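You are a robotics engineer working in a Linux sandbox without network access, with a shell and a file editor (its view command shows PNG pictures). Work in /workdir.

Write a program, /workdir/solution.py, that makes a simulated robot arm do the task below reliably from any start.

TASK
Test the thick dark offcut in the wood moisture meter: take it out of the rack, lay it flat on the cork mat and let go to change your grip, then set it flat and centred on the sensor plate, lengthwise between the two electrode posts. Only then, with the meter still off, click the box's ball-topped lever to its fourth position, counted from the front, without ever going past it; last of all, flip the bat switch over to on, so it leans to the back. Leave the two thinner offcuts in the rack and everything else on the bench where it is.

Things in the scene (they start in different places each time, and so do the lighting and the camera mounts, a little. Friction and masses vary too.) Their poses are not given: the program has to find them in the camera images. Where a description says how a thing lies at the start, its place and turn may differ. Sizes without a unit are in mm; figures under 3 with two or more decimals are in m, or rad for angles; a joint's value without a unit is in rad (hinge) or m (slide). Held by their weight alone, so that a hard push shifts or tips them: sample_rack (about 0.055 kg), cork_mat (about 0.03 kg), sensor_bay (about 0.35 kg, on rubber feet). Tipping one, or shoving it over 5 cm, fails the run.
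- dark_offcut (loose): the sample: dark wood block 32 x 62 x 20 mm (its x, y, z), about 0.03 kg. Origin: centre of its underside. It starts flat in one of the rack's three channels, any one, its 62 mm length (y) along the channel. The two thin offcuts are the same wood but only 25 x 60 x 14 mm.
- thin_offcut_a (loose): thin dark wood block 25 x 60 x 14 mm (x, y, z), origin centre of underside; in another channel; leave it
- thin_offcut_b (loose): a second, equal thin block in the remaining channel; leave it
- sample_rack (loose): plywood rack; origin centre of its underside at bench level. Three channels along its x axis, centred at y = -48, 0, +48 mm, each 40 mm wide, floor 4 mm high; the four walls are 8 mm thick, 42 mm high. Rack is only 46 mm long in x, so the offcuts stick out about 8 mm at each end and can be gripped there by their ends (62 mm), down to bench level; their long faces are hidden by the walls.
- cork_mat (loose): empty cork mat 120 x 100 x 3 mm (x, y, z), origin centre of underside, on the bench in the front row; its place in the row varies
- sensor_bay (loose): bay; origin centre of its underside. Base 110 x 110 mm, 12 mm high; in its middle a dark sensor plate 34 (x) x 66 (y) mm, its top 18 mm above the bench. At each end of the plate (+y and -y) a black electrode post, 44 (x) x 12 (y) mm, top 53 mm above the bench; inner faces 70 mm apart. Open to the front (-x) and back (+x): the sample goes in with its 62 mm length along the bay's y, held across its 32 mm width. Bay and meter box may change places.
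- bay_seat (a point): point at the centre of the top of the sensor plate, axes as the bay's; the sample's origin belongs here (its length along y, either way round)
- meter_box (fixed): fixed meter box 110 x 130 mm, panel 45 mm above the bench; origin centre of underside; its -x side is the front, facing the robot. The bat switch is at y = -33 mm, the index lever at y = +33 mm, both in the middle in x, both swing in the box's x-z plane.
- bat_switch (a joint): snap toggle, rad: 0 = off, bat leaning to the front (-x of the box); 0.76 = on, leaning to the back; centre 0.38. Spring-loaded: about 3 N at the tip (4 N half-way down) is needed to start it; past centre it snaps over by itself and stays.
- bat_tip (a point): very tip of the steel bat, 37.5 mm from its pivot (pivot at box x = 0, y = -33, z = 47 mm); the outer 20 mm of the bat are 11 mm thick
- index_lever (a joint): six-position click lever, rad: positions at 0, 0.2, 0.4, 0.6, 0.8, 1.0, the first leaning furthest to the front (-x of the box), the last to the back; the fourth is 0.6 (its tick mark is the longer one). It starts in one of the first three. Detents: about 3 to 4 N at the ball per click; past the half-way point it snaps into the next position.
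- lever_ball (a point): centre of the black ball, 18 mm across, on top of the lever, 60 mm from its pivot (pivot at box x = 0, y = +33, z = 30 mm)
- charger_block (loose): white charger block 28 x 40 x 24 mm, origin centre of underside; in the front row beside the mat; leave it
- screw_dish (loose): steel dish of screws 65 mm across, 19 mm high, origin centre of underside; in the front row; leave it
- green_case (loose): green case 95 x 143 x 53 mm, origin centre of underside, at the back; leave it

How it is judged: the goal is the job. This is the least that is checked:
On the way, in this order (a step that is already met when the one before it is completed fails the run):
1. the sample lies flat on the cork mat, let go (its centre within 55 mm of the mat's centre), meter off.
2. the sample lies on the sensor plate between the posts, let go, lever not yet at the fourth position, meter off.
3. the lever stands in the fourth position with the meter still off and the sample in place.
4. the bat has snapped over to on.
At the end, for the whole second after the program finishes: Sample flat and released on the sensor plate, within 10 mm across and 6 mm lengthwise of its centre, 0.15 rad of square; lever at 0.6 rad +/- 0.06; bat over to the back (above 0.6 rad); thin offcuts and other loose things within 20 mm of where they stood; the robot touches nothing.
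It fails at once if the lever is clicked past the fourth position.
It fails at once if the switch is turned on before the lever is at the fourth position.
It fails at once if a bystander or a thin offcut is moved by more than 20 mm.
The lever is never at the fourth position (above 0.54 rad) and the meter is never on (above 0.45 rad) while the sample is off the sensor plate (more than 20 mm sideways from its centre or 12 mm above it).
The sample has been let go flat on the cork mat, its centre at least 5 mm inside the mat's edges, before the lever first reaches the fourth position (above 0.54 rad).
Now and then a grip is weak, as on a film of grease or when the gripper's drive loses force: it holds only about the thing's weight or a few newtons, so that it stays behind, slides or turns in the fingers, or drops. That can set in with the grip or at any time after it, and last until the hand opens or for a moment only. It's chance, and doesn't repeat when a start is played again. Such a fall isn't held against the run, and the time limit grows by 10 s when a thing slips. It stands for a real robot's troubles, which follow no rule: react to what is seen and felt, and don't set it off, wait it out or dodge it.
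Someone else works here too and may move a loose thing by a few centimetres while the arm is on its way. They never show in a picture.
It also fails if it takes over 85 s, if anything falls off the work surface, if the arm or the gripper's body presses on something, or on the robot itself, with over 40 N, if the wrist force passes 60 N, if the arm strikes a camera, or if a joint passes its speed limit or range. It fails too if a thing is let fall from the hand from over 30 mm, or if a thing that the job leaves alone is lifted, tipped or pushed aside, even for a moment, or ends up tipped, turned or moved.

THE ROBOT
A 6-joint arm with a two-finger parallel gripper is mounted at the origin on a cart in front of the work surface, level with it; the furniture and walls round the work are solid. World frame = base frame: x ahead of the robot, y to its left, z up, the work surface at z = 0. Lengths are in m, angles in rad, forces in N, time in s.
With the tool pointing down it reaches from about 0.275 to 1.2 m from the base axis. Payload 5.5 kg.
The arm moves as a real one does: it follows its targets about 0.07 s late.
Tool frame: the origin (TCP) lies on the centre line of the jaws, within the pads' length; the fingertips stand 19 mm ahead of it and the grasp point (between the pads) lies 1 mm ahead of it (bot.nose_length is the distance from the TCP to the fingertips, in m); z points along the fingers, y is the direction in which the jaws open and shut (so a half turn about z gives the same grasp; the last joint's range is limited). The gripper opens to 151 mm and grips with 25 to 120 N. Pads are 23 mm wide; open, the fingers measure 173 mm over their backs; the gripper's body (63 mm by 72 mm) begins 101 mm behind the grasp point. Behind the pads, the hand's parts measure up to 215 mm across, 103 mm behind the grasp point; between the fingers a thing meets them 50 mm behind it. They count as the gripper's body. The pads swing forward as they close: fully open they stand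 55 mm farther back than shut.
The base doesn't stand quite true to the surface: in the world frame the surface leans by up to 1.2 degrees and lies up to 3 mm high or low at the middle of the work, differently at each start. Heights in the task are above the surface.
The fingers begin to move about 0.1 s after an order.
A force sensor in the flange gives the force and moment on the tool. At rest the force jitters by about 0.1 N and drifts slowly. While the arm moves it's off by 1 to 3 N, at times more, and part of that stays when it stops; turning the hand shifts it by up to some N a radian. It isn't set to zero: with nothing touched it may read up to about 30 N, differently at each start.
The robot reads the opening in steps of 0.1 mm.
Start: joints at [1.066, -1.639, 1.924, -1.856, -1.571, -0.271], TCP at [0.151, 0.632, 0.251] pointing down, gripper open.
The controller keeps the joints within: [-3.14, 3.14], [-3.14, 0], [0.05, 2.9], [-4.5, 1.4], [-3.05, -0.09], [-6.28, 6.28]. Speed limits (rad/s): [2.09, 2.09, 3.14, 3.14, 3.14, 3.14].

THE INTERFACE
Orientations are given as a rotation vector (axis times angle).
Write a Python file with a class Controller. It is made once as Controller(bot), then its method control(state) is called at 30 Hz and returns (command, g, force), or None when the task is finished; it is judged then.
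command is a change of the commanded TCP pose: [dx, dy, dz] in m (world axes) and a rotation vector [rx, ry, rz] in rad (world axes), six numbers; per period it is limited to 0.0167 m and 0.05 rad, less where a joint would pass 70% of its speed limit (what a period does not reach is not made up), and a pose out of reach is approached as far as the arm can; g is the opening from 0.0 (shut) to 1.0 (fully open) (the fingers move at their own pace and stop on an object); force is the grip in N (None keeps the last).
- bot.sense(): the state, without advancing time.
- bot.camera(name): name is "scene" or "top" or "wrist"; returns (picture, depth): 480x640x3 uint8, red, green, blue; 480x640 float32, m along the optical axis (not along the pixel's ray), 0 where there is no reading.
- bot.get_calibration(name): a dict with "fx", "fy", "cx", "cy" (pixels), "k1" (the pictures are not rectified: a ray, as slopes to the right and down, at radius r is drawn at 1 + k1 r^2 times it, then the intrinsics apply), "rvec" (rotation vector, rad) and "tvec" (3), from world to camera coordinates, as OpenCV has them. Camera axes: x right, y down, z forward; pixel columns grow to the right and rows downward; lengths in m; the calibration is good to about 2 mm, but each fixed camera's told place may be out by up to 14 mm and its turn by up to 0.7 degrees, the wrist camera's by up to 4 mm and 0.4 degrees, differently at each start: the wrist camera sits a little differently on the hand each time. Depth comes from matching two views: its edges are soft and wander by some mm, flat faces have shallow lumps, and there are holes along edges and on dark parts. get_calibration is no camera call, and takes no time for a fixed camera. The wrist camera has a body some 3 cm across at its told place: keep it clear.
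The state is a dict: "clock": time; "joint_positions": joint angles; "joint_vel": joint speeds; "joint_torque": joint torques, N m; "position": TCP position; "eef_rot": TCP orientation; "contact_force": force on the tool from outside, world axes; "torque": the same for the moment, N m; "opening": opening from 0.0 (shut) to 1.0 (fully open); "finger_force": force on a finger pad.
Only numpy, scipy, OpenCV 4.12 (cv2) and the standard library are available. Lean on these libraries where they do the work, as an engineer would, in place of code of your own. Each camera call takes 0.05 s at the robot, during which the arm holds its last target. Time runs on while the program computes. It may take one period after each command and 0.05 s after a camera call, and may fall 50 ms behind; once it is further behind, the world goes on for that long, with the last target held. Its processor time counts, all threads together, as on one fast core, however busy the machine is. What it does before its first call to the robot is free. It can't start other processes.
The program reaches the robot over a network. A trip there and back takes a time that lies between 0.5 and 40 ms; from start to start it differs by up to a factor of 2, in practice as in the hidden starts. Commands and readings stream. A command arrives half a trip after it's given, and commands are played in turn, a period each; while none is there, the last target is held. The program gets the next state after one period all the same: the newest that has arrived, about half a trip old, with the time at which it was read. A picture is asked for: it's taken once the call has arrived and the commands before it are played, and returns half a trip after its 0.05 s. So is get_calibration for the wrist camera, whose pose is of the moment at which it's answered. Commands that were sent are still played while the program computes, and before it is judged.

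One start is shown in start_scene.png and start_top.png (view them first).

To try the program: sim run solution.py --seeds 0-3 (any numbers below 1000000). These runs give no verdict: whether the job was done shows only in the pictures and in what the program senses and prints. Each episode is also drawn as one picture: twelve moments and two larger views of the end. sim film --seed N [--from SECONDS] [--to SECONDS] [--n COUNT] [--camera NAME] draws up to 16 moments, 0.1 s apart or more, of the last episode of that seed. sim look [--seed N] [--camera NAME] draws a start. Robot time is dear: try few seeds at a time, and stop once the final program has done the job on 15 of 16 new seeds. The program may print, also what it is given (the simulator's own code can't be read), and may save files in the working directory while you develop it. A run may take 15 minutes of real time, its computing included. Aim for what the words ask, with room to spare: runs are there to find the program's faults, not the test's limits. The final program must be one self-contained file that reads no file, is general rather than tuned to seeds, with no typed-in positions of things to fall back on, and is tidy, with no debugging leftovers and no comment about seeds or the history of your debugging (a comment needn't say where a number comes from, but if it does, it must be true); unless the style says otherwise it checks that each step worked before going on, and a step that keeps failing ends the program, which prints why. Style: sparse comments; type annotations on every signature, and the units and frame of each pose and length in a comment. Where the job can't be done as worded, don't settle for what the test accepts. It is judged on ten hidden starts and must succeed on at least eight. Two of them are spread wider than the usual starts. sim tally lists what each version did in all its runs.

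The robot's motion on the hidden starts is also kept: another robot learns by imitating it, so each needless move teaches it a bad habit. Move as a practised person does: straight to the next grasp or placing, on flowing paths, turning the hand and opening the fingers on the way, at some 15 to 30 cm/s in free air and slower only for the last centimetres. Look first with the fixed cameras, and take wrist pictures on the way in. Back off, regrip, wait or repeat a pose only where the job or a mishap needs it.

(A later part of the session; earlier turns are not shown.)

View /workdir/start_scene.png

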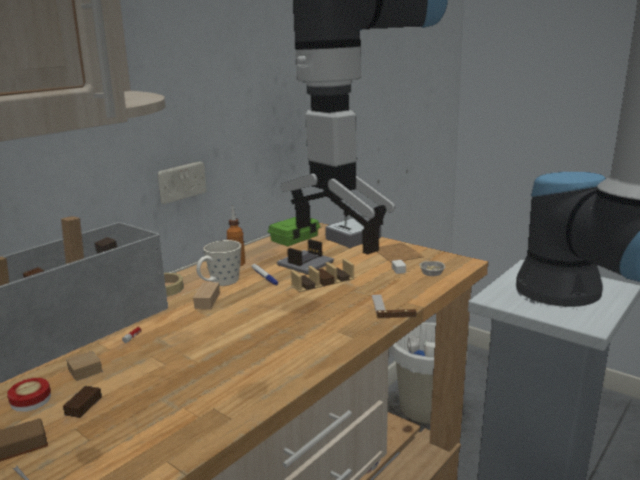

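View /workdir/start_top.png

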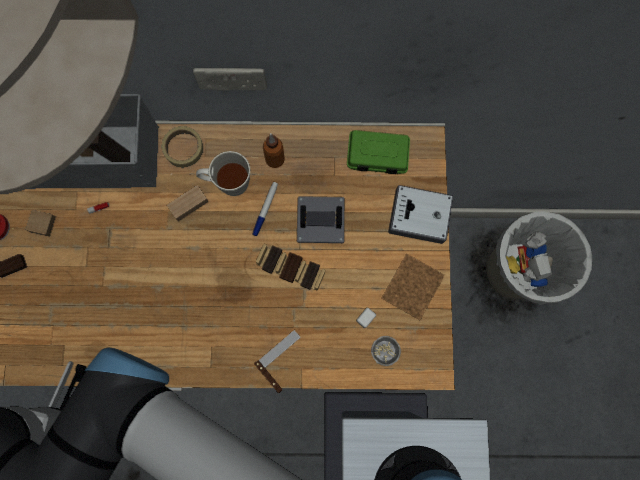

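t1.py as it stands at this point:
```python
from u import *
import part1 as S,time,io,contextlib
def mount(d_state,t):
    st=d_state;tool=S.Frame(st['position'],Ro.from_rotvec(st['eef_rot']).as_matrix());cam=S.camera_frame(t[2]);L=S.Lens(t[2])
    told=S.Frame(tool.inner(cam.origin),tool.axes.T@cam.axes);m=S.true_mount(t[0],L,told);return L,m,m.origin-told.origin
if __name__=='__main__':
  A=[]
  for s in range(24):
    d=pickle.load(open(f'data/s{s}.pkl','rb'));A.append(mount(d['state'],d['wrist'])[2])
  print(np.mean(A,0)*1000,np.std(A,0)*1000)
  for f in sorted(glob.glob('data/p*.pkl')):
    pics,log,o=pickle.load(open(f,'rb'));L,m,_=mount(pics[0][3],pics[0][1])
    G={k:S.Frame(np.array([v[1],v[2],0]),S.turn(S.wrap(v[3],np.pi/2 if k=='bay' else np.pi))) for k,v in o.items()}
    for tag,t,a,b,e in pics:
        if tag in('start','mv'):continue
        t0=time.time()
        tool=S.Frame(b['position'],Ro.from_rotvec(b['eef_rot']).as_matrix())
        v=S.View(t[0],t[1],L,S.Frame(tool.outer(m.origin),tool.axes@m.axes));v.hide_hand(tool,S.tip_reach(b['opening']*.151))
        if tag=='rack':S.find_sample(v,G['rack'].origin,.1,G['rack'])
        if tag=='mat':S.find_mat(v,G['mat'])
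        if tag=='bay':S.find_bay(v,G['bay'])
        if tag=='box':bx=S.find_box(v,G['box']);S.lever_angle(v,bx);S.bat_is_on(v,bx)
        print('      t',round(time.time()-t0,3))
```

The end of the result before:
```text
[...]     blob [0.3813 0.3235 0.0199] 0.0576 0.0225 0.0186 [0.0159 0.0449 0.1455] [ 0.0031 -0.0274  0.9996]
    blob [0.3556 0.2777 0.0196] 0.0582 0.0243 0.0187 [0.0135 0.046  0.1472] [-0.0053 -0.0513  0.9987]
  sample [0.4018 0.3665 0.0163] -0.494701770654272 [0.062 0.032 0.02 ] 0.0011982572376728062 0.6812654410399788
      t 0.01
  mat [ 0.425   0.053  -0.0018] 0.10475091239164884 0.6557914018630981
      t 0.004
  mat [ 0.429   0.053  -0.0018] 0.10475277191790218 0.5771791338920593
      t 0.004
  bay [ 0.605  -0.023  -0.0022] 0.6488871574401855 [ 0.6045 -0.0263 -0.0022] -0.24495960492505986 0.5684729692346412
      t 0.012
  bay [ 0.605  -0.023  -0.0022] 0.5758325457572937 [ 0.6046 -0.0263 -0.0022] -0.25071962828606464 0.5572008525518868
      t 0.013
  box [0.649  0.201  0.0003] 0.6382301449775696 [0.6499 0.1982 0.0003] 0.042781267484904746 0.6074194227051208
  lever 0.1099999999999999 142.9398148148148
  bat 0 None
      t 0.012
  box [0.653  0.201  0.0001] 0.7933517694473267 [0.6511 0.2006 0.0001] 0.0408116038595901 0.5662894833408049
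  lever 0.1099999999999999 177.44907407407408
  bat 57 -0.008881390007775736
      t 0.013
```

```bash
cd /workdir; sed -i 's/^    return NOSE - LINK + float.*/    return NOSE - LINK + float(np.sqrt(LINK**2 - gap**2 \/ 4)) - 0.01 * gap/' part1.py; cat > t2.py <<'E'
from t1 import *
I=[]
for f in sorted(glob.glob('data/p*.pkl')):
    pics,log,o=pickle.load(open(f,'rb'));L,m,_=mount(pics[0][3],pics[0][1])
    G=S.Frame(np.array([*o['box'][1:3],0]),S.turn(o['box'][3]));V=[]
    for tag,t,a,b,e in pics[-2:]:
        tool=S.Frame(b['position'],Ro.from_rotvec(b['eef_rot']).as_matrix())
        v=S.View(t[0],t[1],L,S.Frame(tool.outer(m.origin),tool.axes@m.axes));v.hide_hand(tool,.019);V.append(v)
    bx=S.find_box(V[1],G);row=[]
    for v in V:
        y,x=np.meshgrid(np.arange(.075,-.075,-.00025),np.arange(.075,-.075,-.00025))
        im=cv2.remap(v.rgb[...,::-1].copy(),v.project(bx.outer(np.dstack([x,y,0*x+.045]))).astype('f4'),None,1)
        for k in range(0,600,40):cv2.line(im,(k+20,295),(k+20,305),(0,0,255));cv2.line(im,(295,k+20),(305,k+20),(0,0,255))
        cv2.rectangle(im,(300-248,300-208),(300+248,300+208),(0,255,0));row.append(im)
        P=bx.inner(v.points[v.valid&~v.hidden]);k=(abs(P[:,0])<.045)&(abs(P[:,1]-.033)<.012)&(P[:,2]>.07)
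        print('ball top',P[k][np.argsort(-P[k,2])[:15]].mean(0),'panel',np.median(P[(abs(P[:,0])<.045)&(abs(P[:,1])<.02),2]))
    I.append(np.vstack(row))
cv2.imwrite('m0.png',np.hstack(I[1:]))
for s in range(24):
    t=pickle.load(open(f'data/s{s}.pkl','rb'))['top'];t0=time.time();v=S.View(t[0],t[1],S.Lens(t[2]),S.camera_frame(t[2]))
    r={k:S.search(v,k,S.WORKSPACE,S.WIDE_GRID) for k in S.FOOTPRINTS};t0=time.time()-t0
    with contextlib.redirect_stdout(io.StringIO()):bx=S.find_box(v,r['box'][0]);a=S.lever_angle(v,bx or r['box'][0])
    print(s,round(t0,3),a,*[np.round([*f.origin[:2],f.yaw,sc],2) for f,sc in r.values()])
E
OMP_NUM_THREADS=1 python3 t2.py
```

View /workdir/m0.png

```text
mount [1.464 3.504 0.84 ] 0.6734640995068355
  box [ 0.561  0.229 -0.001] 0.8026899695396423 [ 0.5582  0.2291 -0.0009] 0.5381611069219591 0.44460724334880436
ball top [-0.0249  0.0315  0.0943] panel 0.04566794285774127
ball top [-0.0242  0.0321  0.094 ] panel 0.04527114869546019
mount [ 3.048  0.096 -0.12 ] 0.7372099234309966
  box [ 0.613  -0.023  -0.0029] 0.7995869517326355 [ 0.613  -0.0233 -0.0029] -0.10475092325196705 0.4865680566527932
ball top [-0.0188  0.0333  0.096 ] panel 0.04510602455597408
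ball top [-0.0186  0.0318  0.0961] panel 0.045023759783567714
mount [-0.096  0.744  1.56 ] 0.7267805898532668
  box [0.645 0.205 0.   ] 0.7932997941970825 [0.6478 0.2071 0.0001] -0.06076206853990045 0.5763992705605271
ball top [-0.026   0.032   0.0939] panel 0.04538235657927176
ball top [-0.0262  0.0327  0.0931] panel 0.04524950111443649
mount [ 2.112 -0.264  1.584] 0.708927946024348
  box [0.653  0.201  0.0013] 0.7933517694473267 [0.6511 0.2006 0.0013] 0.04081160385935512 0.5662894833408049
ball top [-0.0227  0.0321  0.0948] panel 0.045519994157681105
ball top [-0.0226  0.0322  0.0949] panel 0.04529116624381995
0 0.113 0.1099999999999999 [ 0.39  0.32 -0.52  0.7 ] [ 0.42  0.05 -1.47  0.51] [ 0.61 -0.03  1.26  0.69] [0.65 0.2  0.   0.79]
1 0.045 0.1099999999999999 [0.35 0.42 0.63 0.75] [ 0.39  0.21 -0.1   0.52] [0.61 0.06 1.47 0.73] [0.55 0.25 0.52 0.76]
2 0.043 0.22999999999999984 [ 0.4   0.28 -0.21  0.72] [ 0.44 -0.03 -0.1   0.53] [0.52 0.2  1.47 0.76] [ 0.62 -0.02 -0.1   0.73]
3 0.043 0.0799999999999999 [0.43 0.45 0.1  0.67] [ 0.48  0.19 -1.47  0.5 ] [ 0.57 -0.01  1.36  0.74] [0.64 0.2  0.   0.78]
4 0.044 0.019999999999999934 [ 0.45  0.43 -0.52  0.65] [ 0.4   0.18 -1.15  0.49] [0.7  0.01 0.1  0.74] [0.55 0.11 0.1  0.79]
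5 0.042 0.4199999999999998 [ 0.39  0.37 -0.21  0.61] [ 0.47  0.07 -0.    0.49] [ 0.53  0.23 -0.    0.79] [ 0.6  -0.02  0.1   0.74]
6 0.044 0.34999999999999976 [ 0.43  0.33 -0.1   0.71] [ 0.39  0.14 -0.    0.53] [0.53 0.23 0.1  0.75] [0.6  0.08 0.42 0.77]
7 0.039 0.31999999999999984 [0.51 0.46 0.1  0.71] [ 0.47  0.23 -1.05  0.44] [0.6  0.02 1.36 0.73] [0.58 0.2  0.1  0.8 ]
8 0.04 0.22999999999999984 [ 0.38  0.3  -0.1   0.72] [ 0.42 -0.04 -0.1   0.47] [0.56 0.16 0.21 0.76] [ 0.61 -0.02 -0.31  0.74]
9 0.04 0.0999999999999999 [0.43 0.42 0.42 0.69] [ 0.45  0.21 -1.57  0.48] [0.55 0.   1.47 0.76] [0.64 0.18 0.31 0.79]
10 0.04 0.48999999999999977 [ 0.46  0.44 -0.31  0.74] [ 0.42 -0.03 -0.1   0.54] [0.67 0.18 0.21 0.74] [ 0.51  0.08 -0.21  0.79]
11 0.042 0.35999999999999976 [0.39 0.43 0.21 0.71] [ 0.41 -0.04 -0.21  0.52] [0.65 0.02 1.47 0.74] [ 0.51  0.13 -0.1   0.74]
12 0.041 0.14999999999999988 [0.36 0.46 0.1  0.69] [ 0.34  0.31 -0.21  0.45] [0.62 0.08 0.1  0.75] [ 0.52  0.25 -0.42  0.8 ]
13 0.041 0.20999999999999983 [ 0.39  0.36 -0.21  0.75] [ 0.45  0.21 -0.42  0.51] [0.65 0.17 0.1  0.73] [ 0.63 -0.01  0.31  0.74]
14 0.04 0.21999999999999983 [0.43 0.47 0.31 0.71] [ 0.43 -0.02  0.    0.62] [0.59 0.23 0.21 0.73] [ 0.62 -0.01 -0.21  0.73]
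15 0.041 0.2899999999999998 [0.42 0.38 0.1  0.72] [ 0.43 -0.03 -0.1   0.58] [0.57 0.24 0.21 0.75] [ 0.6   0.01 -0.21  0.79]
16 0.042 0.21999999999999983 [ 0.41  0.39 -0.21  0.72] [ 0.43  0.03 -1.57  0.57] [0.62 0.18 0.21 0.72] [ 0.58 -0.04 -0.21  0.74]
17 0.041 0.21999999999999983 [ 0.42  0.25 -0.42  0.69] [ 0.41  0.08 -0.21  0.57] [0.67 0.2  1.36 0.73] [ 0.59 -0.02  0.21  0.71]
18 0.046 0.4099999999999998 [ 0.4   0.31 -0.1   0.71] [0.47 0.11 0.31 0.53] [0.57 0.22 1.36 0.74] [0.63 0.04 0.52 0.8 ]
19 0.041 0.4199999999999998 [0.39 0.44 0.1  0.72] [ 0.44  0.24 -1.47  0.48] [0.6  0.25 1.36 0.74] [ 0.57  0.05 -0.    0.82]
20 0.041 0.21999999999999983 [0.39 0.34 0.   0.78] [ 0.4   0.18 -1.47  0.54] [0.61 0.16 0.   0.74] [ 0.58 -0.04  0.1   0.69]
21 0.04 0.4099999999999998 [ 0.4   0.29 -0.42  0.74] [ 0.44 -0.01 -0.    0.59] [ 0.63  0.07 -0.    0.76] [ 0.53  0.26 -0.1   0.81]
22 0.043 0.4299999999999997 [0.45 0.41 0.1  0.69] [0.44 0.21 1.26 0.55] [0.58 0.22 1.36 0.71] [ 0.55  0.06 -0.    0.81]
23 0.04 0.16999999999999985 [ 0.45  0.29 -0.42  0.74] [0.34 0.25 0.   0.52] [ 0.71 -0.01  1.26  0.72] [0.58 0.19 0.63 0.81]
```

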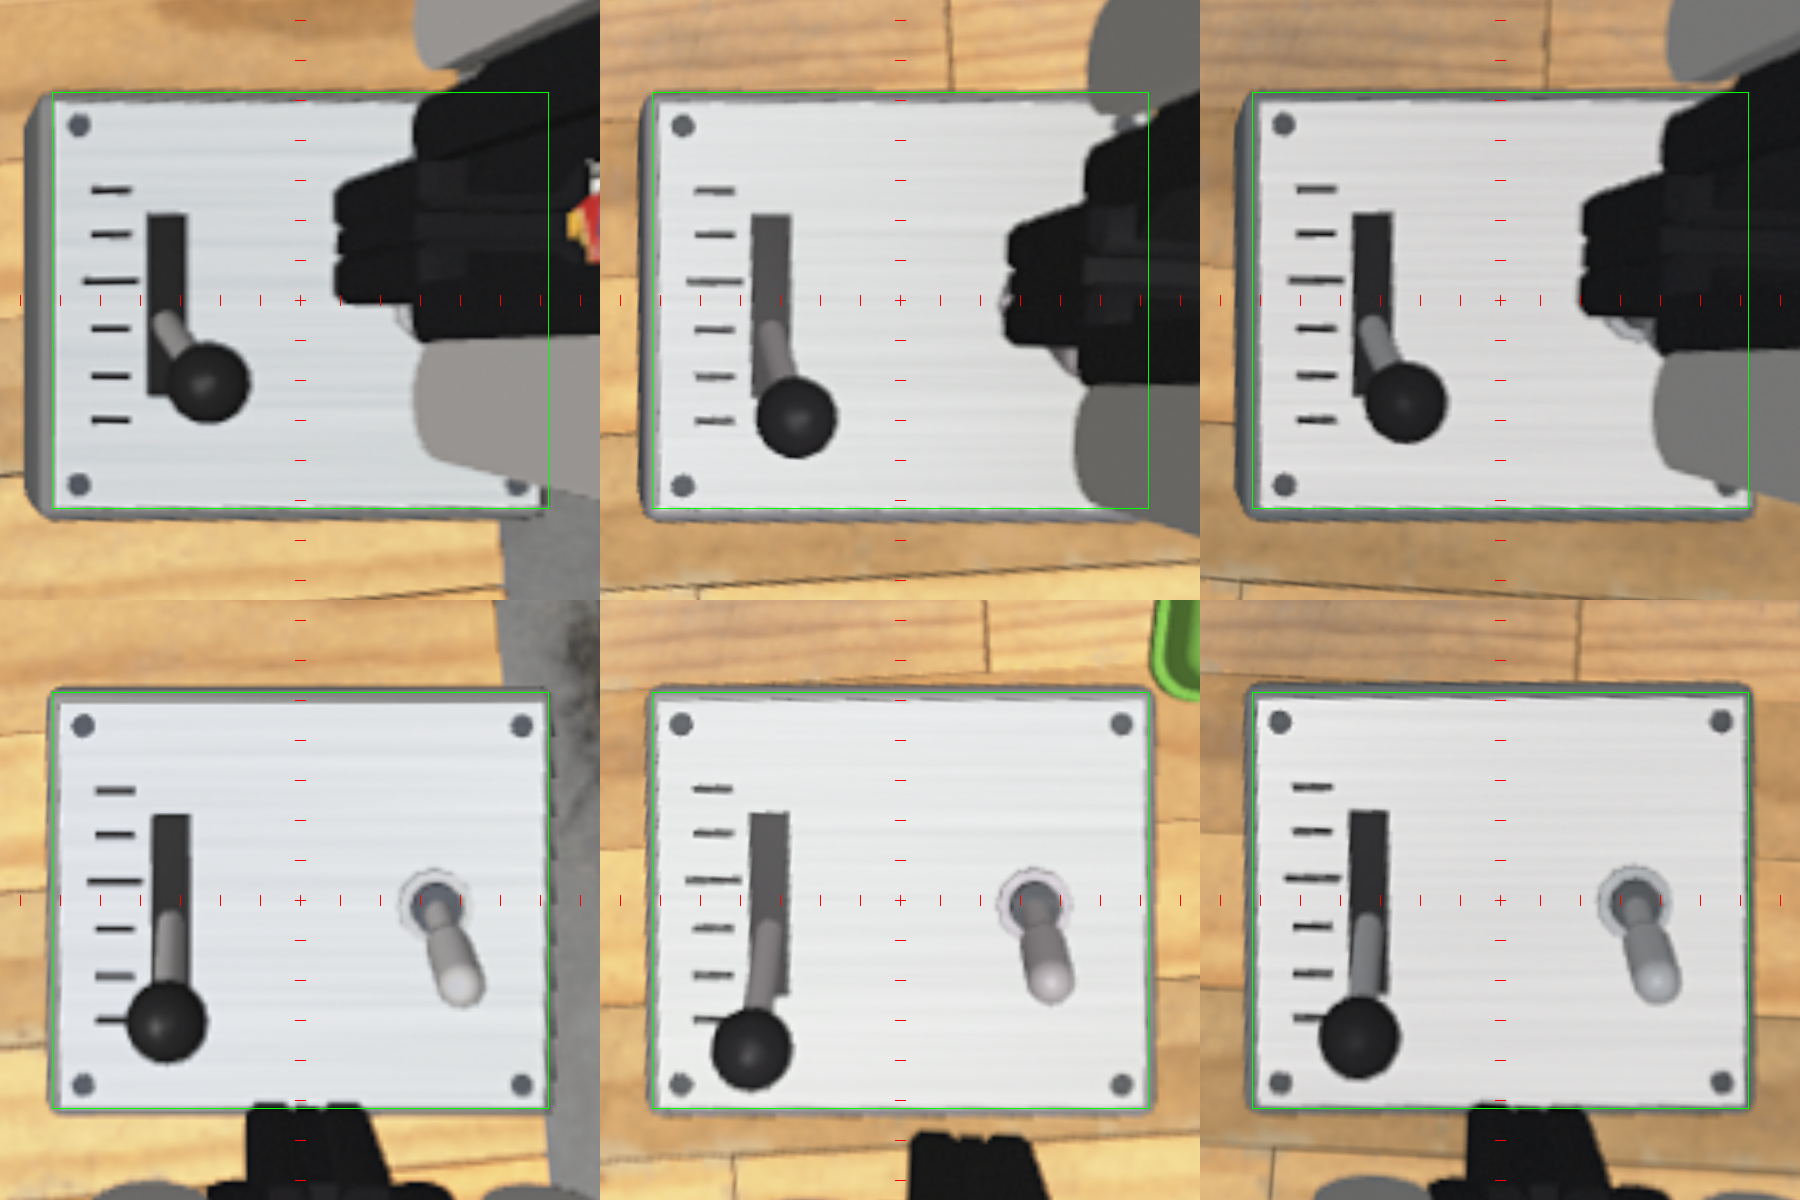

